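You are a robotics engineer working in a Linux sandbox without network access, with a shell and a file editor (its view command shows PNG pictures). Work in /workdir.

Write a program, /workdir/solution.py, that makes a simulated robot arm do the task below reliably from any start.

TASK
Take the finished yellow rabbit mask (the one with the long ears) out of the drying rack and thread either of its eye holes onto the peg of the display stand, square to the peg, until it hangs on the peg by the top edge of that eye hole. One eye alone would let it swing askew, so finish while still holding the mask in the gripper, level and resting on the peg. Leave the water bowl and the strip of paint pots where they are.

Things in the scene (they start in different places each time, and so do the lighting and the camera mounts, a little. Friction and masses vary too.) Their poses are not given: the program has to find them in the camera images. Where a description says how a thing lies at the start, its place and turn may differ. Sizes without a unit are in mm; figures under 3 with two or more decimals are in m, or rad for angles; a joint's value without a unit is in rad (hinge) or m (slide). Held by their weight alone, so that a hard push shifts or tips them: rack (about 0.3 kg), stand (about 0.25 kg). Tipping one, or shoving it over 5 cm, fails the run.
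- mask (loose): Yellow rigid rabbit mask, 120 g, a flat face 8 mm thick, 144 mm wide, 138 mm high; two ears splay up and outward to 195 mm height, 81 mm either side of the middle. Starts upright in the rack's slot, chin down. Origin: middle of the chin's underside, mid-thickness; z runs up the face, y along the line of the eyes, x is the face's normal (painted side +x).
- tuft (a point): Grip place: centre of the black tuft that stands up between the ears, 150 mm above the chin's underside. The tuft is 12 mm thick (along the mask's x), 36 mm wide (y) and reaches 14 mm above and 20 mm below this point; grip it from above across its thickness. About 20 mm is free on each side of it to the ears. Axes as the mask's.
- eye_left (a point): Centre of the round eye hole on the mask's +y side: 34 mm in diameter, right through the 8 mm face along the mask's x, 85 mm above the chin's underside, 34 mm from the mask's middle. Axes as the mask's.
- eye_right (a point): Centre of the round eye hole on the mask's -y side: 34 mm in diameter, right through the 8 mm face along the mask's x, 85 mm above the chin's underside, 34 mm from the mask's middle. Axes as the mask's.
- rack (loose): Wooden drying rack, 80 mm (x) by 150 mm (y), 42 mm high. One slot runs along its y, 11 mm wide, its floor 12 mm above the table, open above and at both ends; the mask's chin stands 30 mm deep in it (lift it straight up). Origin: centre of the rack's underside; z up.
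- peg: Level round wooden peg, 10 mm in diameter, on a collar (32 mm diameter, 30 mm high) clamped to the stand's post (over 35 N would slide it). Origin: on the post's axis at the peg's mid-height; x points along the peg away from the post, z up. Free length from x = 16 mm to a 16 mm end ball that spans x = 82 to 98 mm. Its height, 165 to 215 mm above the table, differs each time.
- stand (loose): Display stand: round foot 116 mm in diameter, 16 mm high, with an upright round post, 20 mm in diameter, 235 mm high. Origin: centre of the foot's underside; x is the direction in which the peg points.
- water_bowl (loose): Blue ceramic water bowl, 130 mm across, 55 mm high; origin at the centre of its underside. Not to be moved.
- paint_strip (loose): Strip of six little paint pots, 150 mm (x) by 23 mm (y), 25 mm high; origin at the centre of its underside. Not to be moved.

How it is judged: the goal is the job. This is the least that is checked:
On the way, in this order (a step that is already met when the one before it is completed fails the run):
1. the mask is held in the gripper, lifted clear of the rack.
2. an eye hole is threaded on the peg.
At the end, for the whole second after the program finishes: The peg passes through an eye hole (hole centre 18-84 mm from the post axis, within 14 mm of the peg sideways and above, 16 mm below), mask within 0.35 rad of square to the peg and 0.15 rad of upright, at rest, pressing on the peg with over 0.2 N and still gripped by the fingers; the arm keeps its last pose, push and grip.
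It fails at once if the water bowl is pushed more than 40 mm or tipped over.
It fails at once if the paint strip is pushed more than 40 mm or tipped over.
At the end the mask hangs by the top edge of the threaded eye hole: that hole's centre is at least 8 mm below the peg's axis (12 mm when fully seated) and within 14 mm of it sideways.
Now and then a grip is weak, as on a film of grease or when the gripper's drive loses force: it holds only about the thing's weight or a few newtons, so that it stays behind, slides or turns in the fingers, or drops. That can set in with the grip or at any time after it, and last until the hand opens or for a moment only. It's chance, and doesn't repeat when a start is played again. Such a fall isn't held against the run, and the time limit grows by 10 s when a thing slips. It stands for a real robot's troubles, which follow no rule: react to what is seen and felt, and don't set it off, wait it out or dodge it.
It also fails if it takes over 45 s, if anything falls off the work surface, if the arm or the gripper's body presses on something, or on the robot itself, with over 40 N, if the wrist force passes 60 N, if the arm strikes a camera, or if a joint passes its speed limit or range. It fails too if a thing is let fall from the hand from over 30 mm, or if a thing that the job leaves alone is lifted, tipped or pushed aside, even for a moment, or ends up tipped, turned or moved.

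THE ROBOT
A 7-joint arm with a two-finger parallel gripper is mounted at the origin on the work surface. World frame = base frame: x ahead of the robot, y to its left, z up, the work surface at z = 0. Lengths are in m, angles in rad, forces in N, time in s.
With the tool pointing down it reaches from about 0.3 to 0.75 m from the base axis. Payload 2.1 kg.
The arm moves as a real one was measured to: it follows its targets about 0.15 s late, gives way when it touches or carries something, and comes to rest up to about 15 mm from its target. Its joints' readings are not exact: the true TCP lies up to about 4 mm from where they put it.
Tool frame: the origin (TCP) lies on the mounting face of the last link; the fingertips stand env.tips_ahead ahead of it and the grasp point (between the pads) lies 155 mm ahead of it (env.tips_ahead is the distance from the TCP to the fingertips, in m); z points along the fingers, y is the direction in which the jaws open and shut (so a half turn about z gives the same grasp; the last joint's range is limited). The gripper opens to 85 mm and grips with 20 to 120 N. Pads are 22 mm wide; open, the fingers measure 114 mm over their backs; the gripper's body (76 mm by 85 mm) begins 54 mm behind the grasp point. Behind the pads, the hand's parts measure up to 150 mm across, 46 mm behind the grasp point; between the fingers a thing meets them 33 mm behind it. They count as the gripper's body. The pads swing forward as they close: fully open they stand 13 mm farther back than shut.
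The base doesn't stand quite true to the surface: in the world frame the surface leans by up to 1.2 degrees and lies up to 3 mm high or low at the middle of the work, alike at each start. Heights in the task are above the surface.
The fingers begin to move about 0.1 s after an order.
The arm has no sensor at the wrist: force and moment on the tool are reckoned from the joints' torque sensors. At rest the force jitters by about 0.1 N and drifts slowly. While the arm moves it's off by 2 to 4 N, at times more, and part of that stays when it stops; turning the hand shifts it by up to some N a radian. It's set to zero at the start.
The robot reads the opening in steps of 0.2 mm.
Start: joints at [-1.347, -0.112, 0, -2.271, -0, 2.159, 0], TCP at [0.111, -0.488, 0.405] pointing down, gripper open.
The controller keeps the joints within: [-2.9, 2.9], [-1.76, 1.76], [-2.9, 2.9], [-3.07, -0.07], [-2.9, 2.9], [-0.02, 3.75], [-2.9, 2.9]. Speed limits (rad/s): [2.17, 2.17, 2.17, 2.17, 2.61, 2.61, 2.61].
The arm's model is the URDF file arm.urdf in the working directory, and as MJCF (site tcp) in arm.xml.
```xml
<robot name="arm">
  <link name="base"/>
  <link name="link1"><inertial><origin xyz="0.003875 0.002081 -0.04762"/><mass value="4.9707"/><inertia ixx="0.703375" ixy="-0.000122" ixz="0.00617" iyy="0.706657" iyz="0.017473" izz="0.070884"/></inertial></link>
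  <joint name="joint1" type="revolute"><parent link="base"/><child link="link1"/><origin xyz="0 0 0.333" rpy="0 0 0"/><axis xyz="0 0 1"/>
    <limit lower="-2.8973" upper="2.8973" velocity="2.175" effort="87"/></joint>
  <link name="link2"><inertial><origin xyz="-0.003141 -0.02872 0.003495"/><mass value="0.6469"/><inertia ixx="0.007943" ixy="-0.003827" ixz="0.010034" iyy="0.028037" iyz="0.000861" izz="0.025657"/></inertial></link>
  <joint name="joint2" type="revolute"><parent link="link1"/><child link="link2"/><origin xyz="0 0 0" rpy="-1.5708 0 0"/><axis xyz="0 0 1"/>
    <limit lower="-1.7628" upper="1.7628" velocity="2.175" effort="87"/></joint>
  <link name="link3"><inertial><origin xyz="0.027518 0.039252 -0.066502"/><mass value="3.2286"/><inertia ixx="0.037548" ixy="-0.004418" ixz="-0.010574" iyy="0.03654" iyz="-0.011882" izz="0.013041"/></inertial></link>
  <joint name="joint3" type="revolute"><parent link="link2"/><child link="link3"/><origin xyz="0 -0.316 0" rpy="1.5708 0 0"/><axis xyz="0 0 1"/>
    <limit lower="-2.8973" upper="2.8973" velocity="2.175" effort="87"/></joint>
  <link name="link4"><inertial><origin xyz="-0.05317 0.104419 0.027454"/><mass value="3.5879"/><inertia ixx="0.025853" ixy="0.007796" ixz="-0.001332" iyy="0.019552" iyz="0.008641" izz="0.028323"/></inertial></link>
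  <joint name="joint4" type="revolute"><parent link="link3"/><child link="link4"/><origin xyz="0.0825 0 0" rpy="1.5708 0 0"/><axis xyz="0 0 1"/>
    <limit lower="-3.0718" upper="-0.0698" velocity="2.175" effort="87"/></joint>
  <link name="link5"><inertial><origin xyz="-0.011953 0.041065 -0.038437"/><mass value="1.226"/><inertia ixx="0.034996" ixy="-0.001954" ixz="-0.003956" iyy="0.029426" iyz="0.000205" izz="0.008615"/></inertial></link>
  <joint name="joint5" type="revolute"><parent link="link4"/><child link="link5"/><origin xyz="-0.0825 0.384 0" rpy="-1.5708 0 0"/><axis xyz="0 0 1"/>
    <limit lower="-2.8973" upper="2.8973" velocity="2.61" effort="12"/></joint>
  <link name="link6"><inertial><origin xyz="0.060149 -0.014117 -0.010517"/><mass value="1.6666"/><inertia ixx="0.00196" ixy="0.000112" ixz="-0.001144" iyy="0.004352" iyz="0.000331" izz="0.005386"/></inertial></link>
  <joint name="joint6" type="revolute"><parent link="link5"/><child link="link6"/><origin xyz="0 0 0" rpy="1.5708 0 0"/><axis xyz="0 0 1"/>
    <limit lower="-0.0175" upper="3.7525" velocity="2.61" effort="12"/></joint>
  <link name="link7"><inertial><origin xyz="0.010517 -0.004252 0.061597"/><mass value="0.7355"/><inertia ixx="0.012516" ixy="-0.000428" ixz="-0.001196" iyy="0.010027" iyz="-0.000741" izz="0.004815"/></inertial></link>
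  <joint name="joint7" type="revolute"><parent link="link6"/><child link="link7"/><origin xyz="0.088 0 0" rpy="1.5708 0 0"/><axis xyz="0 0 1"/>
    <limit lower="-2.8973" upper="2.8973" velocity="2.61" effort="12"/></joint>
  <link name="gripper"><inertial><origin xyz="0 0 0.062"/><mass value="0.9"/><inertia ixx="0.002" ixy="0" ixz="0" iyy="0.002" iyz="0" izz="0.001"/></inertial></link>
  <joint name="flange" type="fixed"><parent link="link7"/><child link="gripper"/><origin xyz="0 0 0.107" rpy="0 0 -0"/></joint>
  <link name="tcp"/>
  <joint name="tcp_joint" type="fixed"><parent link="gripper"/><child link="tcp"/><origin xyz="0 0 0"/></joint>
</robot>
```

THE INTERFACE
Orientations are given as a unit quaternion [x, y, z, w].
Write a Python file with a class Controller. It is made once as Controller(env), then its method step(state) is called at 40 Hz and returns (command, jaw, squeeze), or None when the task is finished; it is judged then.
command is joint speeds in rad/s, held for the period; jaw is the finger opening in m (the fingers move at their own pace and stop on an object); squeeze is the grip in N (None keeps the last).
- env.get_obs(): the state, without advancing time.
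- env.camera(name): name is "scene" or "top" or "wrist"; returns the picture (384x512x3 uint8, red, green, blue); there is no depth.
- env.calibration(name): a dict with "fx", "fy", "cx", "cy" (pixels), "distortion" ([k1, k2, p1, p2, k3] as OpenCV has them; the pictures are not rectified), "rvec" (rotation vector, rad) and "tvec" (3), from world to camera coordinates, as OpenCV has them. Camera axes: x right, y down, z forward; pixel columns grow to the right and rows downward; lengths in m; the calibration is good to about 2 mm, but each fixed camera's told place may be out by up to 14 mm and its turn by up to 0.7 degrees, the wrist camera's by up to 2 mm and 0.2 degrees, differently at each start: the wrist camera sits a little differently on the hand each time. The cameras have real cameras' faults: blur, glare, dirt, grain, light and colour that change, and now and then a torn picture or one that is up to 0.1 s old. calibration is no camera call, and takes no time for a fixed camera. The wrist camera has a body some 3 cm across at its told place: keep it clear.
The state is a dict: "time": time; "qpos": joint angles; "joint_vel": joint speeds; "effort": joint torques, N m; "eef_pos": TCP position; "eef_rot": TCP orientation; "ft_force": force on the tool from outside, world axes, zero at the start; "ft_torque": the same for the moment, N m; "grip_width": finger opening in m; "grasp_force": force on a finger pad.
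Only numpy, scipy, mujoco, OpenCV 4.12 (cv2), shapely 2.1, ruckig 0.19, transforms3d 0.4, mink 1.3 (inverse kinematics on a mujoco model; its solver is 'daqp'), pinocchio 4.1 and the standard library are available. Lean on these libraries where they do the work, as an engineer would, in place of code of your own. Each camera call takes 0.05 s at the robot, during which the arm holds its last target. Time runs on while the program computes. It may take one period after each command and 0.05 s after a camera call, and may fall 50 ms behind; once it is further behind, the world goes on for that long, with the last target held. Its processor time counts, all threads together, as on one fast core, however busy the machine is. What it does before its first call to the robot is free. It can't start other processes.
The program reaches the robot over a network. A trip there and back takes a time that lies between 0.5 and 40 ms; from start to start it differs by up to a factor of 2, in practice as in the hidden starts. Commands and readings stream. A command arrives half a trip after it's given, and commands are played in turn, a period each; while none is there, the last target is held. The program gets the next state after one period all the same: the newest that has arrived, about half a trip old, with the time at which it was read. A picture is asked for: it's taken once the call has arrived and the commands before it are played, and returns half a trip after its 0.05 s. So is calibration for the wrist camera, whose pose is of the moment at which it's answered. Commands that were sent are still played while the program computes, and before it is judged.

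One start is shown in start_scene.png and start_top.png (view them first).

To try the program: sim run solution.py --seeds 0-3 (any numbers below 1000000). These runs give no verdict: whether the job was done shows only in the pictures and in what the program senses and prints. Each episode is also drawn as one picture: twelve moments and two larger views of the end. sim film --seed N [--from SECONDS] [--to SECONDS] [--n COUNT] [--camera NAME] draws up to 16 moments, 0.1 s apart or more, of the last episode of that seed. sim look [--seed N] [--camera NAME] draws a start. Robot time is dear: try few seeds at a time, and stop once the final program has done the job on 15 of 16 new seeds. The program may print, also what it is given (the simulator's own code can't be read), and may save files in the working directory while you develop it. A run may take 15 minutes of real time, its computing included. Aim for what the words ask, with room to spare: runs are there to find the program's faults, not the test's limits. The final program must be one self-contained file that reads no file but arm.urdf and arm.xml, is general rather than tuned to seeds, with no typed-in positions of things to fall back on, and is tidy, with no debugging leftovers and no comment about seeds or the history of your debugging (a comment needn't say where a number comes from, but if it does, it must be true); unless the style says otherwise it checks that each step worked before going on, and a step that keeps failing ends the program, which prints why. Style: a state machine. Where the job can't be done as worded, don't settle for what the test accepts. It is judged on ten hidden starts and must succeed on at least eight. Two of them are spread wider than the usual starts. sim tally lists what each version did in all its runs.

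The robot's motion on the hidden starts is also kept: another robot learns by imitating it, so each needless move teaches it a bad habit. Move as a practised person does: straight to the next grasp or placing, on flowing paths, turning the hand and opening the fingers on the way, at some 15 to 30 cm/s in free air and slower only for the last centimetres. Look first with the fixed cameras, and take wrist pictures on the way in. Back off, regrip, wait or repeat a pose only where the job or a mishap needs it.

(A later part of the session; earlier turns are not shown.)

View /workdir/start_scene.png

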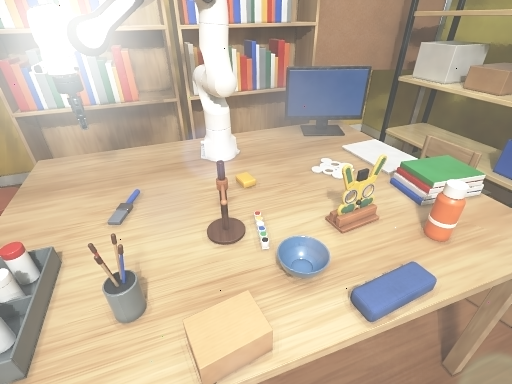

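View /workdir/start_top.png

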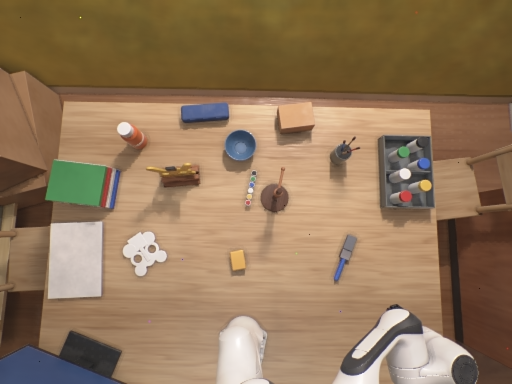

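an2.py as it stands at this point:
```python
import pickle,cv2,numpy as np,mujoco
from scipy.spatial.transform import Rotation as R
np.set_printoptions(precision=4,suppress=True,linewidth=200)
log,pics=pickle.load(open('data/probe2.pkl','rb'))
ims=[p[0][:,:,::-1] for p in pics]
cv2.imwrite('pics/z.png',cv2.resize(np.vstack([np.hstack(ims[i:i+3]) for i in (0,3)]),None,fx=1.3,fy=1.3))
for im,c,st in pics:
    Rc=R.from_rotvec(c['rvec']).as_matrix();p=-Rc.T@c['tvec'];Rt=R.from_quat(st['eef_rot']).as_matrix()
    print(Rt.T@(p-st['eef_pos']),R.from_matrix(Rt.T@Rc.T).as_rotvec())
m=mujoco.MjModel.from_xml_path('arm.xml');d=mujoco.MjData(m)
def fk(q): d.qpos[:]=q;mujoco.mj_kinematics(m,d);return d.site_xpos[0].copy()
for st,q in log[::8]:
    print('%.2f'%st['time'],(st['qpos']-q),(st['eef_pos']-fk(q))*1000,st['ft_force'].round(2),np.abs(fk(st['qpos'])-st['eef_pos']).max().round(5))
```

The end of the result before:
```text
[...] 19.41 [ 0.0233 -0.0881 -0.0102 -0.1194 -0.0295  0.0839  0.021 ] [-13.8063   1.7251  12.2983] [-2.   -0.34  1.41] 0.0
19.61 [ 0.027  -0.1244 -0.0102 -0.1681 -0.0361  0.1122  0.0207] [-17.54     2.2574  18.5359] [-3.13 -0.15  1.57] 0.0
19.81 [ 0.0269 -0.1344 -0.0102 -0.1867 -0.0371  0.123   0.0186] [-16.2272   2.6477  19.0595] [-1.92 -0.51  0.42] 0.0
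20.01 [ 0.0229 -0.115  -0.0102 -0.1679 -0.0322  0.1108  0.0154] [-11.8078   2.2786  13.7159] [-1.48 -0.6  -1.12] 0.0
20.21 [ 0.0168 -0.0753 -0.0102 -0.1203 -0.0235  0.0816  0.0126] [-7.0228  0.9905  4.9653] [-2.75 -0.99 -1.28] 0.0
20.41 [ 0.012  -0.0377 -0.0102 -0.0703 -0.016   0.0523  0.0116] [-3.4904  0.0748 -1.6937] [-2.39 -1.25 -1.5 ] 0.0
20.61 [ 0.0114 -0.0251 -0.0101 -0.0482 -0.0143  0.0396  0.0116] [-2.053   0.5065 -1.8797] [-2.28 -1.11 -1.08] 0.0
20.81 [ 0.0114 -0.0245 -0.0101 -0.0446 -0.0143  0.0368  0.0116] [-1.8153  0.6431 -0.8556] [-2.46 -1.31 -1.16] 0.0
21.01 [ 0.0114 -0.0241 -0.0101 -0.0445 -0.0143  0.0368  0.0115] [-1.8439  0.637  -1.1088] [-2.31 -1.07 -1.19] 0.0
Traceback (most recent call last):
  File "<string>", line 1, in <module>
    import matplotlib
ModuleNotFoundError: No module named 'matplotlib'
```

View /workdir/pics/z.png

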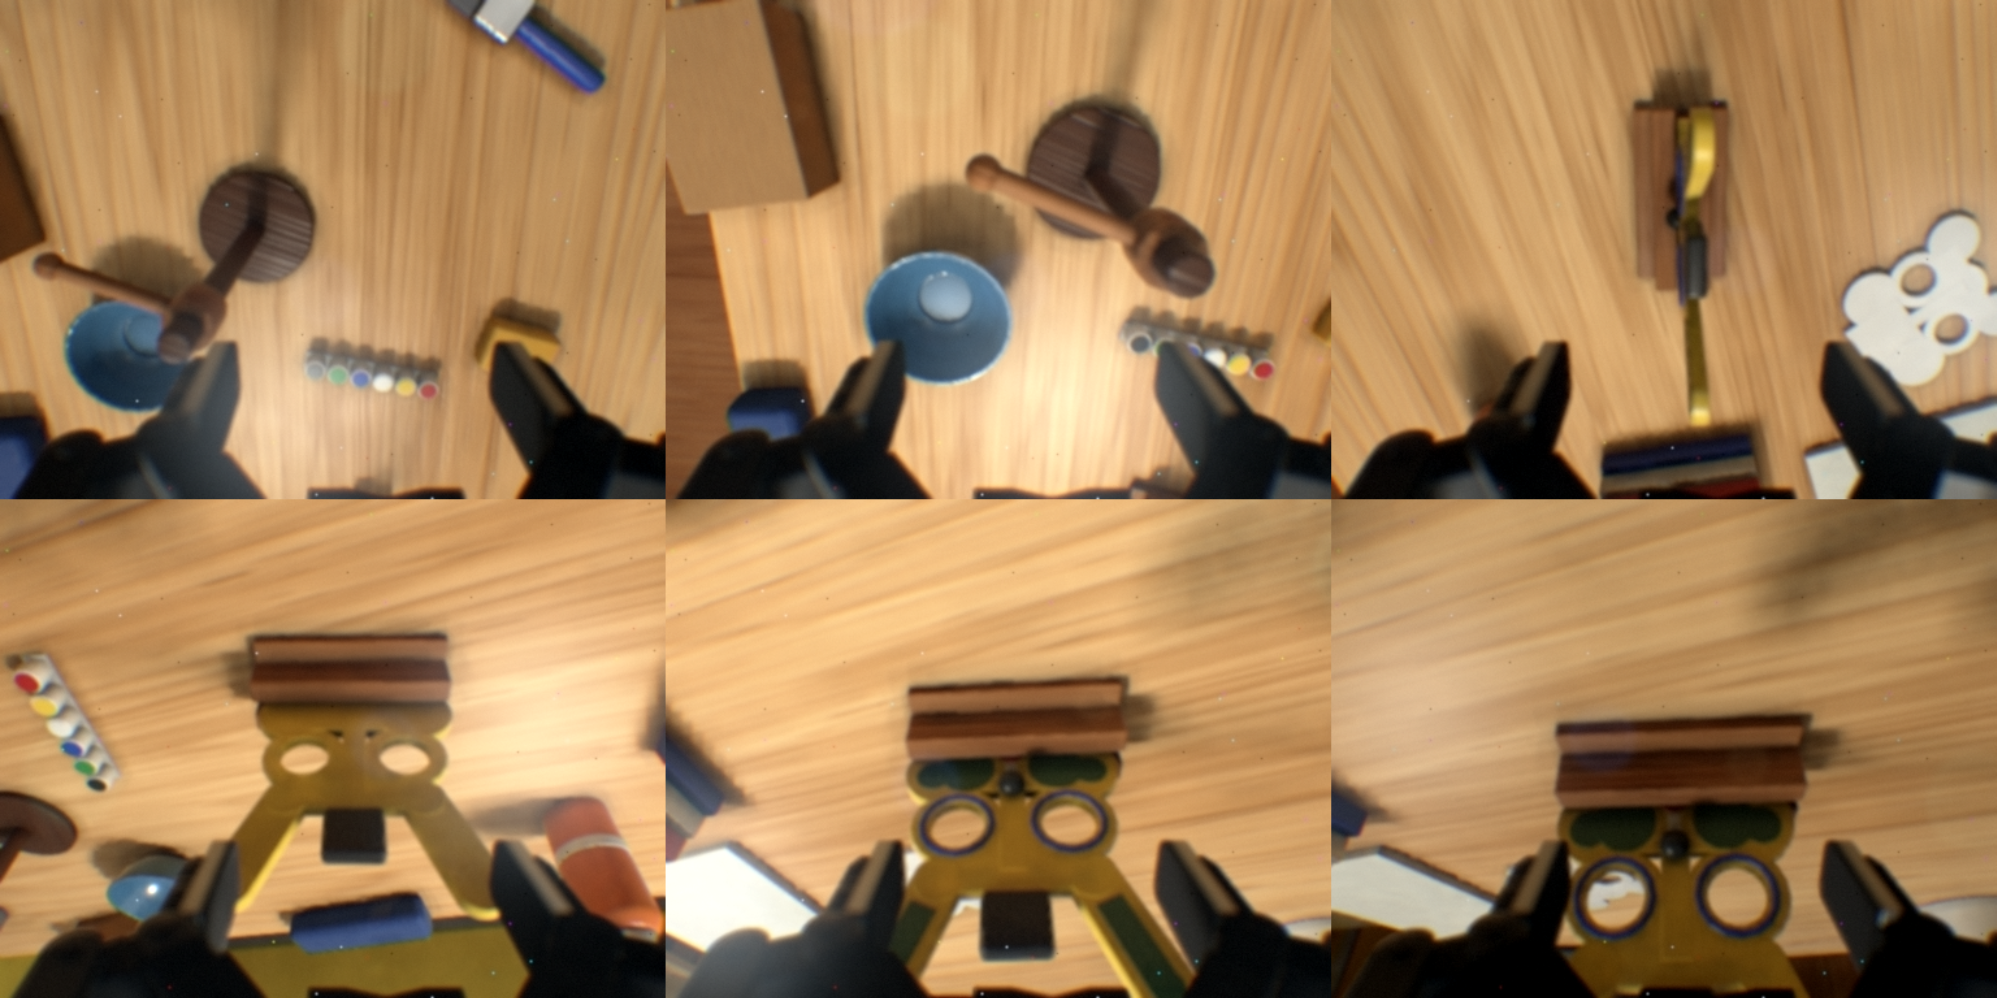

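```bash
cd /workdir; cat > idn.py <<'E'
import pickle,cv2,numpy as np,mujoco
from scipy.signal import savgol_filter as sg
from scipy.optimize import least_squares
np.set_printoptions(precision=3,suppress=True,linewidth=200)
log,pics=pickle.load(open('data/probe2.pkl','rb'))
m=mujoco.MjModel.from_xml_path('arm.xml');d=mujoco.MjData(m);m.opt.gravity[:]=0
t=np.array([s['time'] for s,_ in log]);q=np.array([s['qpos'] for s,_ in log]);v=np.array([s['joint_vel'] for s,_ in log]);qd=np.array([x for _,x in log])
print(t[:6],np.unique(np.diff(t).round(3)))
a=sg(v,7,2,deriv=1,delta=.025,axis=0);vs=sg(v,5,2,axis=0)
J=[];ti=[]
for i in range(len(t)):
    d.qpos[:]=q[i];d.qvel[:]=vs[i];d.qacc[:]=a[i];mujoco.mj_inverse(m,d);ti.append(d.qfrc_inverse.copy())
    j=np.zeros((6,7));mujoco.mj_jacSite(m,d,j[:3],j[3:],0);J.append(j)
J=np.array(J);ti=np.array(ti)
mv=np.abs(vs)>.02
def res(x,full=False):
    Kq,Kd,kx,kxd,fr,off,dl=x[:7],x[7:14],np.repeat(x[14:16],3),np.repeat(x[16:18],3),x[18:25],x[25:32],x[32]
    qq=np.array([np.interp(t-dl,t,qd[:,k]) for k in range(7)]).T
    e=qq-q
    tau=Kq*e-Kd*vs+np.einsum('nij,ni->nj',J,kx*np.einsum('nij,nj->ni',J,e)-kxd*np.einsum('nij,nj->ni',J,vs))-ti
    if full: return tau
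    return ((tau-fr*np.sign(vs)-off)*mv).ravel()
x0=np.r_[40,30,50,25,35,25,10,4,6,5,5,3,2,1,750,15,37,2,np.ones(7)*.5,np.zeros(7),.04]
for kx in (750,400):
  x0[14]=kx
  r=least_squares(lambda y:res(np.r_[x0[:7],y]),x0[7:],x_scale=np.abs(x0[7:])+.1,loss='soft_l1',f_scale=.2)
x=np.r_[x0[:7],r.x];print(x[:7],x[7:14],x[14:18],x[18:25],x[25:32],x[32],sep='\n');print(np.sqrt((res(x).reshape(-1,7)**2).sum(0)/mv.sum(0)))
tau=res(x,True)
for i in range(0,440,8): print('%.2f'%t[i],vs[i].round(2),tau[i].round(2))
E
python idn.py
```

```text
[0.    0.017 0.042 0.067 0.092 0.117] [0.017 0.025 0.125 0.133 0.175 0.183]
[40. 30. 50. 25. 35. 25. 10.]
[4.566 6.394 8.591 5.384 3.217 2.041 0.926]
[708.77   13.049  34.002   1.778]
[0.913 1.129 0.624 0.953 0.762 0.824 0.457]
[-0.125 -0.823 -0.124  0.644 -0.038 -0.045  0.051]
0.12061125435105732
[0.074 0.178 0.071 0.098 0.083 0.069 0.038]
0.00 [ 0.  0.  0. -0.  0.  0.  0.] [ 0.08 -0.01  0.07 -0.04 -0.01 -0.01  0.  ]
0.19 [-0. -0. -0.  0. -0.  0. -0.] [ 0.29 -0.03  0.25  0.02  0.   -0.01 -0.06]
0.39 [ 0.09 -0.    0.01  0.   -0.   -0.   -0.14] [ 0.95 -0.29  0.82  0.69  0.02  0.05 -0.41]
0.59 [ 0.32  0.    0.03  0.04 -0.    0.   -0.52] [ 0.72 -0.5   0.48  1.43  0.18 -0.09 -0.39]
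0.79 [ 0.54 -0.    0.03  0.09 -0.    0.   -0.96] [ 0.81  0.13  0.54  1.42  0.32 -0.79 -0.41]
0.99 [ 0.72  0.02  0.03  0.15 -0.   -0.11 -1.34] [ 0.73  0.28  0.43  1.57  0.43 -0.96 -0.4 ]
1.19 [ 0.81  0.05  0.02  0.2  -0.   -0.15 -1.57] [ 0.77  0.31  0.4   1.54  0.49 -0.92 -0.39]
1.39 [ 0.8   0.05  0.01  0.2  -0.   -0.16 -1.61] [ 0.79  0.36  0.29  1.61  0.47 -0.86 -0.38]
1.59 [ 0.69  0.03  0.    0.17 -0.   -0.14 -1.44] [ 0.79  0.31  0.07  1.65  0.36 -0.82 -0.37]
1.79 [ 0.48  0.03 -0.    0.12 -0.   -0.1  -1.1 ] [ 0.88  0.25 -0.26  1.75  0.2  -0.76 -0.38]
1.99 [ 0.25  0.02 -0.    0.07  0.   -0.06 -0.67] [ 0.93  0.16 -0.64  1.83  0.02 -0.73 -0.38]
2.19 [ 0.07  0.01 -0.02  0.02  0.   -0.02 -0.27] [ 0.88  0.16 -0.64  1.84 -0.08 -0.73 -0.39]
2.39 [ 0.    0.   -0.02  0.    0.   -0.   -0.07] [ 0.81  0.2  -0.62  1.83 -0.08 -0.73 -0.39]
2.59 [ 0.  0.  0.  0.  0. -0. -0.] [ 0.8   0.15 -0.71  1.86 -0.09 -0.72 -0.4 ]
2.79 [ 0. -0. -0. -0. -0. -0. -0.] [ 0.83  0.15 -0.66  1.86 -0.08 -0.72 -0.4 ]
3.14 [-0.  0. -0.  0. -0. -0.  0.] [ 0.89  0.12 -0.6   1.87 -0.08 -0.72 -0.4 ]
3.34 [ 0.03  0.05 -0.    0.06  0.    0.    0.  ] [ 0.83  0.14 -0.64  1.86 -0.01 -0.64 -0.27]
3.54 [ 0.17  0.33 -0.    0.37 -0.    0.    0.  ] [ 0.79  0.18 -0.44  1.79  0.3  -0.49  0.5 ]
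3.74 [0.28 0.66 0.   0.68 0.   0.   0.24] [ 0.85  0.18 -0.16  1.74  0.29 -0.61  0.52]
3.94 [ 0.26  0.71 -0.    0.74 -0.   -0.06  0.25] [ 0.89  0.2  -0.15  1.72  0.2  -0.75  0.51]
4.14 [ 0.13  0.44  0.    0.5  -0.   -0.1   0.14] [ 0.91  0.39 -0.5   1.62  0.05 -0.77  0.51]
4.34 [ 0.    0.09 -0.    0.15 -0.   -0.09  0.01] [ 0.72  0.35 -0.79  1.63  0.03 -0.75  0.51]
4.54 [-0.   -0.   -0.    0.02  0.   -0.02  0.  ] [ 0.59 -0.49 -0.66  1.65  0.08 -0.78  0.47]
4.74 [-0.  0. -0.  0.  0. -0. -0.] [ 0.71 -0.19 -0.61  1.51  0.06 -0.78  0.48]
4.94 [-0. -0.  0.  0.  0.  0.  0.] [ 0.59 -0.27 -0.7   1.58  0.07 -0.77  0.48]
5.30 [ 0.  0.  0. -0. -0.  0.  0.] [ 0.65 -0.26 -0.65  1.55  0.08 -0.77  0.49]
5.50 [-0.  0. -0. -0. -0.  0.  0.] [ 0.71  0.19 -0.6   1.11  0.09 -0.76  0.48]
5.70 [ 0.    0.03  0.    0.    0.    0.   -0.  ] [ 0.65  0.17 -0.67  0.78  0.08 -0.54  0.49]
5.90 [-0.    0.03  0.   -0.   -0.    0.    0.  ] [ 0.66  0.07 -0.65  0.68  0.08 -0.29  0.48]
6.10 [ 0.    0.01  0.    0.   -0.   -0.   -0.  ] [ 0.71  0.27 -0.61  0.5   0.08 -0.23  0.49]
6.30 [ 0. -0. -0.  0.  0. -0.  0.] [ 0.69  0.04 -0.6   0.6   0.07 -0.22  0.48]
6.50 [ 0.  0. -0.  0.  0. -0. -0.] [ 0.69  0.06 -0.6   0.59  0.07 -0.22  0.49]
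6.70 [ 0. -0. -0.  0. -0. -0. -0.] [ 0.63  0.08 -0.64  0.58  0.08 -0.22  0.48]
6.90 [ 0. -0. -0. -0. -0. -0.  0.] [ 0.61  0.01 -0.67  0.63  0.08 -0.21  0.48]
7.10 [-0. -0.  0. -0. -0. -0.  0.] [ 0.72 -0.05 -0.59  0.45  0.09 -0.24  0.48]
7.30 [-0.  0. -0. -0. -0. -0. -0.] [ 0.43 -0.59 -0.79 -0.09  0.05 -0.3   0.47]
7.50 [-0.   -0.   -0.01 -0.02 -0.    0.   -0.  ] [ 0.35 -1.97 -0.73 -0.17  0.05 -0.23  0.44]
7.70 [ 0.   -0.01 -0.   -0.03 -0.    0.    0.  ] [ 0.23 -2.48 -0.78 -0.22  0.04 -0.13  0.43]
7.90 [ 0.   -0.02 -0.   -0.02 -0.    0.   -0.  ] [ 0.23 -2.38 -0.76 -0.26  0.04 -0.12  0.42]
8.10 [-0.  0. -0. -0. -0. -0. -0.] [ 0.24 -2.52 -0.76 -0.16  0.04 -0.05  0.42]
8.30 [-0. -0. -0. -0.  0. -0. -0.] [ 0.32 -2.35 -0.71 -0.19  0.03 -0.05  0.42]
8.50 [ 0.  0. -0.  0. -0.  0.  0.] [ 0.23 -2.34 -0.78 -0.22  0.04 -0.06  0.42]
8.70 [ 0. -0.  0.  0.  0. -0. -0.] [ 0.41 -2.31 -0.65 -0.25  0.06 -0.07  0.45]
8.90 [ 0.09 -0.02 -0.   -0.03  0.    0.    0.12] [ 0.77 -2.43 -0.02 -0.23  0.28 -0.05  0.54]
9.10 [ 0.32 -0.09  0.   -0.11  0.    0.    0.42] [ 0.64 -2.46  0.27 -0.19  0.34  0.07  0.54]
9.30 [ 0.5  -0.17  0.02 -0.22  0.   -0.    0.69] [ 0.77 -2.37  0.34 -0.21  0.34  0.35  0.53]
9.50 [ 0.63 -0.24  0.01 -0.3   0.   -0.    0.88] [ 0.85 -2.33  0.35 -0.21  0.3   0.78  0.52]
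9.70 [ 0.66 -0.27  0.01 -0.36  0.    0.07  0.94] [ 0.76 -2.2   0.19 -0.26  0.24  0.9   0.51]
9.90 [ 0.59 -0.27 -0.   -0.35 -0.    0.09  0.85] [ 0.82 -2.05  0.1  -0.3   0.17  0.86  0.49]
10.10 [ 0.42 -0.22  0.   -0.28  0.    0.08  0.64] [ 0.78 -1.95 -0.32 -0.36  0.09  0.82  0.49]
10.30 [ 0.22 -0.13  0.   -0.18 -0.    0.06  0.35] [ 0.66 -2.   -0.87 -0.31  0.05  0.82  0.5 ]
10.50 [ 0.06 -0.05 -0.02 -0.06  0.    0.03  0.1 ] [ 0.76 -1.84 -0.82 -0.43  0.05  0.8   0.5 ]
10.70 [-0.   -0.   -0.02 -0.   -0.    0.01  0.  ] [ 0.6  -1.72 -0.76 -0.4   0.13  0.8   0.51]
10.90 [0. 0. 0. 0. 0. 0. 0.] [ 0.63 -1.74 -0.84 -0.35  0.13  0.81  0.52]
11.10 [ 0. -0. -0.  0. -0. -0. -0.] [ 0.65 -1.7  -0.81 -0.41  0.14  0.8   0.53]
```

```bash
cd /workdir; cat > rect.py <<'E'
import pickle,cv2,numpy as np
from scipy.spatial.transform import Rotation as R
from scipy.optimize import least_squares
log,pics=pickle.load(open('data/probe2.pkl','rb'))
def proj(c,P): return cv2.projectPoints(np.asarray(P,float).reshape(-1,3),c['rvec'],c['tvec'],np.array([[c['fx'],0,c['cx']],[0,c['fy'],c['cy']],[0,0,1]]),c['distortion'])[0][:,0]
def px(x,y): return np.array([(x+.5)/1.3%512-.5,(y+.5)/1.3%384-.5])
obs={3:[((0,.034,.085),px(404,758)),((0,-.034,.085),px(304,758)),((-.006,.018,.164),px(386,862)),((-.006,-.018,.164),px(322,862))],
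4:[((.005,.034,.085),px(1070,820)),((.005,-.034,.085),px(957,824)),((0,.018,.164),px(1055,955)),((0,-.018,.164),px(981,957))],
5:[((.005,.034,.085),px(1737,896)),((.005,-.034,.085),px(1614,898))]}
obs[4]=[((p[0],-p[1],p[2]) if 0 else p,u) for p,u in obs[4]]
out=[]
for k,o in obs.items():
    best=None
    for sg in (1,-1):
        P=np.array([p for p,_ in o])*[1,sg,1];U=np.array([u for _,u in o])
        f=lambda x:np.r_[(proj(pics[k][1],R.from_euler('z',x[3]).apply(P)+x[:3])-U).ravel(),(x[2]-.012)*300,(x[3]+.3)*10]
        r=least_squares(f,[.5,.27,.012,-.3])
        if best is None or r.cost<best.cost: best=r
    x=best.x;print(k,x,best.cost)
    Y,Z=np.meshgrid(np.arange(-100,100,.25),np.arange(210,0,-.25))
    P=np.c_[np.full(Y.size,-4 if k==3 else 4),Y.ravel(),Z.ravel()]/1000
    uv=proj(pics[k][1],R.from_euler('z',x[3]).apply(P)+x[:3]).astype('f4').reshape(*Y.shape,2)
    im=cv2.remap(pics[k][0][:,:,::-1],uv,None,cv2.INTER_CUBIC); im=(255*(im/255)**.7).astype('u1')
    for y in range(-100,100,10):
        for z in range(0,210,10): cv2.circle(im,((y+100)*4,(210-z)*4),2 if y%50 or z%50 else 4,(255,255,255),-1)
    out.append(im)
cv2.imwrite('pics/z.png',np.hstack(out))
E
python rect.py
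```

View /workdir/pics/z.png

```text
3 [ 0.49270977  0.27526172  0.02113317 -0.26276109] 15.749631943185593
4 [ 0.49509932  0.27249165  0.01153861 -0.2807614 ] 1.4942823469883795
5 [ 0.4952635   0.2735944   0.01312931 -0.31911021] 0.08907974116192562
```

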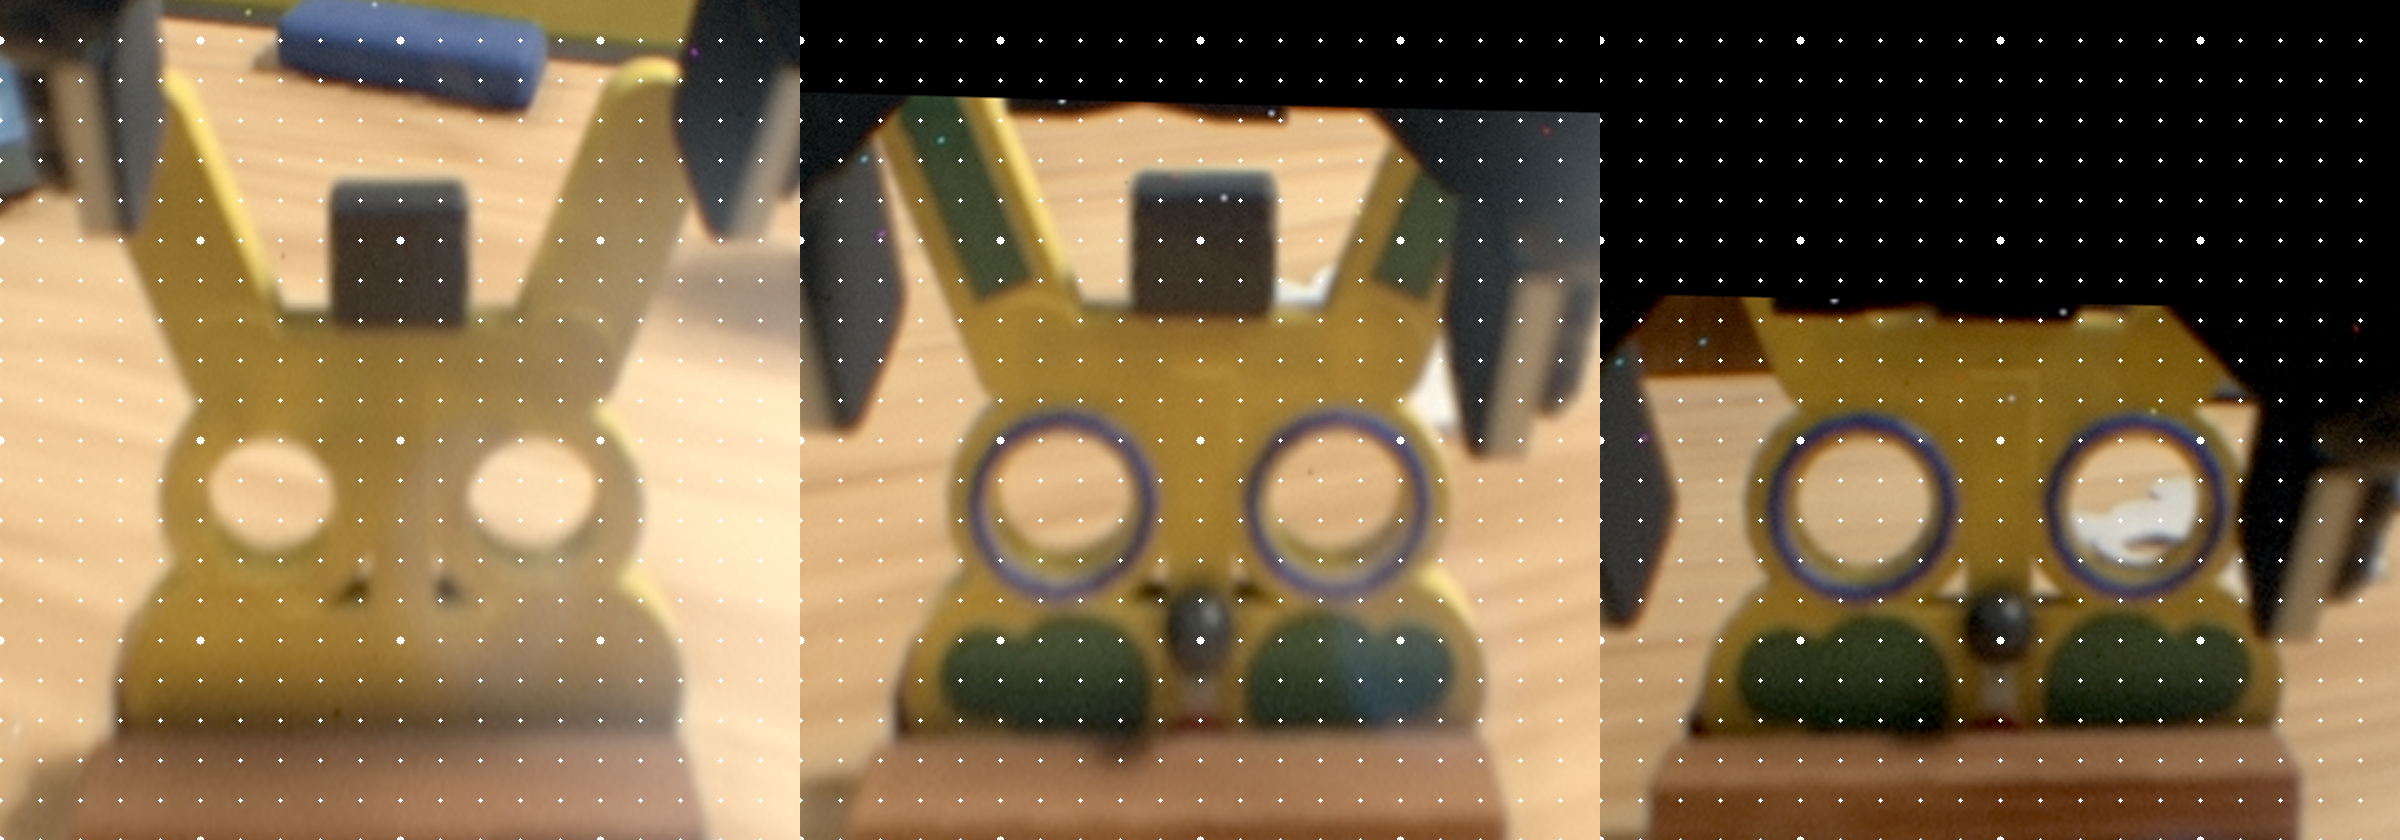

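```bash
cd /workdir; cat >> idn.py <<'E'
print('----')
eff=np.array([s['effort'] for s,_ in log]);eff=sg(eff,9,1,axis=0)
tt=np.arange(0,t[-1]+.3,.005)
from scipy.signal import lfilter
# true command timeline: ramp within each period, hold during stalls
T=np.c_[t,t+.025].ravel()+np.tile([1e-4,0],len(t));Q=np.stack([np.vstack([qd[:1],qd[:-1]]),qd],1).reshape(-1,7)
o=np.argsort(T);T=T[o];Q=Q[o]
qf=np.array([np.interp(tt,T,Q[:,k]) for k in range(7)]).T
def res2(x):
    Kq=np.array([40,30,50,25,35,25,10.]);Kd=np.array([4,6,5,5,3,2,1.])*x[0];kx=np.repeat([750*x[1],15*x[2]],3);kxd=np.repeat([37,2],3)*x[3]
    fr,fl,w,dl,tf=x[4:11],x[11],x[12],x[13],x[14]
    al=1-np.exp(-.005/abs(tf));qs=lfilter([al],[1,al-1],qf-qf[0],axis=0)+qf[0]
    e=np.array([np.interp(t-dl,tt,qs[:,k]) for k in range(7)]).T-q
    tau=Kq*e-Kd*vs+np.einsum('nij,ni->nj',J,kx*np.einsum('nij,nj->ni',J,e)-kxd*np.einsum('nij,nj->ni',J,vs))-ti
    return ((tau-(fr+fl*np.abs(eff))*np.sign(vs)-w*J[:,2])*mv).ravel()
r=least_squares(res2,np.r_[1,1,1,1,np.ones(7)*.7,.01,1,.05,.03],loss='soft_l1',f_scale=.2,x_scale='jac');print(r.x,np.sqrt((res2(r.x).reshape(-1,7)**2).sum(0)/mv.sum(0)))
E
python idn.py | sed -n '/----/,$p'
```

```text
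----
[0.992 0.879 0.772 0.717 0.891 0.654 0.721 0.669 0.685 0.868 0.354 0.013 1.294 0.058 0.048] [0.119 0.115 0.104 0.09  0.085 0.166 0.076]
```

```bash
cd /workdir; mkdir -p src; cat > src/a_head.py <<'E'
"""Take the rabbit mask out of its rack and hang it, still gripped, on the stand's peg.

Vision: the fixed cameras give first guesses by template matching; from then on one
Kalman filter fits the outlines of the known shapes to every picture.
Motion: overlapping jerk-limited strokes, tracked with a model of the compliant arm.
Task: the state machine in Controller.
"""
from collections import deque
from dataclasses import dataclass

import cv2
import mink
import mujoco
import numpy as np
import ruckig
import shapely
from scipy import ndimage
from scipy.spatial.transform import Rotation

cv2.setNumThreads(1)

DT = 0.025
MM = 0.001
GRASP_AHEAD = 0.155
TUFT_Z = 150 * MM               # above the chin
EYE_Y, EYE_DROP = 34 * MM, 65 * MM  # an eye's centre, beside and below the tuft
SLOT_FLOOR, RACK_TOP = 12 * MM, 42 * MM
POST_TOP, PEG_TIP = 235 * MM, 98 * MM
SEAT_DROP = 12 * MM             # hole centre below the peg's axis when it hangs


def pose(x=0.0, y=0.0, z=0.0, roll=0.0, pitch=0.0, yaw=0.0):
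    """4x4 transform with the rotation Rx(roll) Ry(pitch) Rz(yaw)."""
    (ca, cb, cc), (sa, sb, sc) = np.cos([roll, pitch, yaw]), np.sin([roll, pitch, yaw])
    return np.array([[cb * cc, -cb * sc, sb, x],
                     [ca * sc + sa * sb * cc, ca * cc - sa * sb * sc, -sa * cb, y],
                     [sa * sc - ca * sb * cc, sa * cc + ca * sb * sc, ca * cb, z],
                     [0.0, 0.0, 0.0, 1.0]])


def unpose(T):
    """The six numbers that pose() turns into T."""
    return np.r_[T[:3, 3], np.arctan2(-T[1, 2], T[2, 2]), np.arcsin(np.clip(T[0, 2], -1, 1)),
                 np.arctan2(-T[0, 1], T[0, 0])]


def inverse(T):
    out = np.eye(4)
    out[:3, :3] = T[:3, :3].T
    out[:3, 3] = -T[:3, :3].T @ T[:3, 3]
    return out


def apply(T, points):
    return np.asarray(points) @ T[:3, :3].T + T[:3, 3]


def wrap(angle):
    return (angle + np.pi) % (2 * np.pi) - np.pi


def unit(v):
    return v / (np.linalg.norm(v, axis=-1, keepdims=True) + 1e-12)


# The hand frame lies at the grasp point, z up the fingers, x along the jaws' travel,
# y towards the wrist camera's side.  A well gripped mask has its tuft at the origin.
TOOL_TO_HAND = np.array([[0, -1, 0, 0], [-1, 0, 0, 0], [0, 0, -1, GRASP_AHEAD], [0, 0, 0, 1.0]])


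E
cat > src/c_motion.py <<'E'
# ---------------------------------------------------------------- motion

class Path:
    """The hand's wanted pose (the six numbers of pose()): a sum of overlapping strokes."""
    TURN_RADIUS = 0.2   # m of travel that one radian counts for

    def __init__(self, start):
        self.base = np.array(start, float)
        self.goal = self.base.copy()
        self.strokes = []
        self.time = 0.0

    def to(self, goal, speed, accel=0.8, jerk=5.0):
        """Start a stroke from the last goal to this one, on top of those still running."""
        change = goal - self.goal
        length = max(np.linalg.norm(change[:3]), self.TURN_RADIUS * np.abs(change[3:]).max())
        if length < 1e-4:
            return
        request, profile = ruckig.InputParameter(1), ruckig.Trajectory(1)
        request.current_position, request.target_position = [0.0], [length]
        request.max_velocity, request.max_acceleration, request.max_jerk = [speed], [accel], [jerk]
        ruckig.Ruckig(1).calculate(request, profile)
        self.strokes.append((self.time, change / length, length, profile))
        self.goal = np.array(goal, float)

    def advance(self):
        self.time += DT
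        self.strokes = [s for s in self.strokes if self.time - s[0] < s[3].duration]

    def now(self):
        return self.goal - sum(direction * (length - profile.at_time(self.time - start)[0][0])
                               for start, direction, length, profile in self.strokes)

    def halt(self):
        self.goal, self.strokes = self.now(), []

    def time_left(self):
        return max([s[0] + s[3].duration - self.time for s in self.strokes], default=0.0)


class Arm:
    """Turns hand poses into joint speed commands.

    The arm acts as springs and dampers between its target and its joints, against dry
    friction, so the target is set ahead by the stretch that the wanted motion needs.
    """
    JOINT_SPRING = np.array([40, 30, 50, 25, 35, 25, 10.0])
    JOINT_DAMPER = np.array([4, 6, 5, 5, 3, 2, 1.0])
    TOOL_SPRING = np.repeat([700, 13.0], 3)
    TOOL_DAMPER = np.repeat([33, 1.8], 3)
    FRICTION = np.array([0.88, 1.05, 0.65, 0.92, 0.7, 0.82, 0.42])
    DELAY = 0.11
    MAX_SPEED = 1.9

    def __init__(self):
        self.model = mujoco.MjModel.from_xml_path("arm.xml")
        self.model.opt.gravity[:] = 0
        self.data = mujoco.MjData(self.model)
        self.model.jnt_range[:] += [0.06, -0.06]
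        self.solver = mink.Configuration(self.model)
        self.reach = mink.FrameTask("tcp", "site", 1.0, 0.5)
        self.elbow = mink.PostureTask(self.model, np.array([0, 0, 0.01, 0, 0, 0, 0]))
        self.elbow.set_target(np.zeros(7))
        self.limits = [mink.ConfigurationLimit(self.model)]
        self.load = 1.3         # N of weight at the tool that the arm doesn't offset itself
        self.correcting = True

    def start(self, q):
        self.wanted, self.target = q.copy(), q.copy()
        self.speed, self.accel, self.rub, self.trim = np.zeros((4, 7))
        self.stretch = np.zeros(7)
        self.past = deque(maxlen=16)

    def hand(self, q):
        self.data.qpos[:] = q
        mujoco.mj_kinematics(self.model, self.data)
        T = np.eye(4)
        T[:3, :3], T[:3, 3] = self.data.site_xmat[0].reshape(3, 3), self.data.site_xpos[0]
        return T @ TOOL_TO_HAND

    def joints(self, hand, seed, rounds=2):
        self.solver.update(seed)
        self.reach.set_target(mink.SE3.from_matrix(hand @ inverse(TOOL_TO_HAND)))
        for _ in range(rounds):
            step = mink.solve_ik(self.solver, [self.reach, self.elbow], 1.0, "daqp", 1e-4,
                                 limits=self.limits)
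            self.solver.integrate_inplace(step * min(1.0, 0.3 / (np.abs(step).max() + 1e-9)), 1.0)
        return self.solver.q.copy()

    def command(self, hand, state):
        now = state["time"]
        if self.past and now - self.past[-1][0] > 1.5 * DT:     # the target was held meanwhile
            self.past.append((now - DT, self.wanted))
        wanted = self.joints(hand, self.wanted)
        speed = (wanted - self.wanted) / DT
        self.accel += 0.5 * ((speed - self.speed) / DT - self.accel)
        self.wanted, self.speed = wanted, speed
        self.past.append((now, wanted))
        times, poses = map(np.array, zip(*self.past))
        error = np.array([np.interp(now - self.DELAY, times, q) for q in poses.T]) - state["qpos"]
        error = np.clip(error, -0.015, 0.015) * self.correcting

        self.data.qpos[:], self.data.qvel[:], self.data.qacc[:] = wanted, speed, self.accel
        mujoco.mj_inverse(self.model, self.data)
        J = np.zeros((6, 7))
        mujoco.mj_jacSite(self.model, self.data, J[:3], J[3:], 0)
        spring = np.diag(self.JOINT_SPRING) + J.T * self.TOOL_SPRING @ J
        damper = np.diag(self.JOINT_DAMPER) + J.T * self.TOOL_DAMPER @ J
        if self.correcting or speed.any():
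            self.rub += RUBF * (RUBK * self.FRICTION * np.tanh((speed + LAM * error) / V0) - self.rub)
        self.trim = np.clip(self.trim + DT * (KI * error - LEAK * self.trim * self.correcting), -0.02, 0.02)
        torque = self.data.qfrc_inverse + damper @ speed + self.rub + self.load * J[2]
        self.stretch += 0.6 * (np.linalg.solve(spring, torque) + KP * error - self.stretch)
        command = np.clip((wanted + self.stretch + self.trim - self.target) / DT,
                          -self.MAX_SPEED, self.MAX_SPEED)
        self.target += command * DT
        return command


E
cat > lsim.py <<'E'
import numpy as np,mujoco,time
exec(open('src/a_head.py').read());exec(open('src/c_motion.py').read())
np.set_printoptions(precision=2,suppress=True,linewidth=200)
def run(fs=1,dl=.055,verbose=False):
    m=mujoco.MjModel.from_xml_path('arm.xml');m.opt.gravity[:]=0;m.opt.timestep=.0025;d=mujoco.MjData(m)
    m.dof_frictionloss[:]=np.array([.9,1.1,.65,.95,.72,.82,.45])*fs;m.opt.noslip_iterations=5
    q0=np.array([-1.347,-.112,0,-2.271,0,2.159,0]);d.qpos[:]=q0
    a=Arm();a.start(q0);p=Path(unpose(a.hand(q0)));tg=[q0.copy()]*int(dl/.0025);f=q0.copy();cur=q0.copy()
    y0=p.goal[5]
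    plan=[([.5,-.2,.28,0,0,0.3],.3,.4),([.5,-.2,.16,0,0,.3],.12,.3),([.503,-.198,.16,0,0,.32],.03,-.4),([.503,-.198,.25,0,0,.32],.15,.4),([.65,.1,.25,0,0,-.2],.25,.4),([.65,.15,.25,0,0,-.2],.08,.1),([.648,.153,.252,0,0,-.2],.03,.1),([.58,.166,.252,0,0,-.2],.07,.1),([.58,.166,.24,0,0,-.2],.012,-.6)]
    E=[];C=[];J=np.zeros((6,7));refs=[]
    for g,v,ov in plan:
        p.to(np.array(g,float),v);n=int((p.time_left()-ov)/DT)+1
        for i in range(n):
            p.advance();c=a.command(pose(*p.now()),{'time':d.time,'qpos':d.qpos.copy()});C.append(c);refs.append(pose(*p.now()))
            for k in range(10):
                cur=cur+c*.0025;tg.append(cur);f+=(tg.pop(0)-f)*.0025/.048
                mujoco.mj_step1(m,d);mujoco.mj_jacSite(m,d,J[:3],J[3:],0);e=f-d.qpos
                d.qfrc_applied[:]=a.JOINT_SPRING*e-a.JOINT_DAMPER*d.qvel+J.T@(np.repeat([680,12],3)*(J@e)-np.repeat([30,1.5],3)*(J@d.qvel))-1.5*J[2]
                mujoco.mj_step2(m,d)
            h=[0,.034,-.065];E.append((apply(a.hand(d.qpos),h)-apply(refs[max(0,len(refs)-5)],h))*1000)
        if verbose: print(g,E[-1],np.abs(E[-n:]).max(0))
    E=np.array(E);C=np.array(C)
    return np.sqrt((E[-110:]**2).sum(1).mean()),np.linalg.norm(E[-1]),np.sqrt((np.diff(C[-110:],axis=0)**2).mean())*100,np.linalg.norm(E,axis=1).max()
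for RUBF,RUBK,LAM,V0,KI,LEAK,KP in [(.4,0,0,.01,3,0,0),(.4,.9,0,.01,2,0,0),(.4,.9,2,.01,1,0,0),(.4,.85,3,.01,1,1,.3),(.4,.85,2,.01,2,1,.5),(.4,.85,2,.02,2,1,.5),(.4,.9,1,.005,2,1,.5),(.3,.8,4,.01,2,1,.5),(.3,.9,2,.01,2,.5,1)]:
    print(RUBF,RUBK,LAM,V0,KI,LEAK,KP,*[np.array(run(fs,dl)) for fs,dl in((1,.055),(.8,.075),(1.25,.045))])
E
time python lsim.py
```

```text
0.4 0 0 0.01 3 0 0 [ 5.    2.2   1.83 11.36] [ 4.32  1.05  1.82 13.33] [ 6.41  5.67  1.84 12.91]
0.4 0.9 0 0.01 2 0 0 [1.42 0.25 2.01 6.27] [1.64 0.59 2.01 9.65] [1.93 0.27 2.01 7.13]
0.4 0.9 2 0.01 1 0 0 [1.39 0.61 2.04 5.56] [1.94 0.65 2.15 8.73] [1.98 1.04 1.93 6.  ]
0.4 0.85 3 0.01 1 1 0.3 [1.31 0.89 1.94 6.27] [1.45 0.91 2.06 6.73] [1.85 1.37 1.9  7.07]
0.4 0.85 2 0.01 2 1 0.5 [1.96 0.94 1.99 8.29] [2.22 0.51 2.05 7.55] [2.16 1.16 1.87 8.48]
0.4 0.85 2 0.02 2 1 0.5 [2.13 1.06 1.96 8.46] [2.38 0.66 1.96 7.37] [2.31 1.38 1.89 8.47]
0.4 0.9 1 0.005 2 1 0.5 [1.79 0.93 2.06 8.18] [2.05 0.99 2.04 7.48] [2.04 0.97 1.91 8.78]
0.3 0.8 4 0.01 2 1 0.5 [1.99 0.82 1.96 8.28] [2.48 0.84 2.25 7.91] [2.33 1.19 1.85 8.97]
0.3 0.9 2 0.01 2 0.5 1 [18.18  9.57  6.47 31.76] [20.47 20.91  7.18 33.97] [17.09  9.42  5.07 26.08]

real	0m8.556s
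user	0m9.006s
sys	0m0.056s
```

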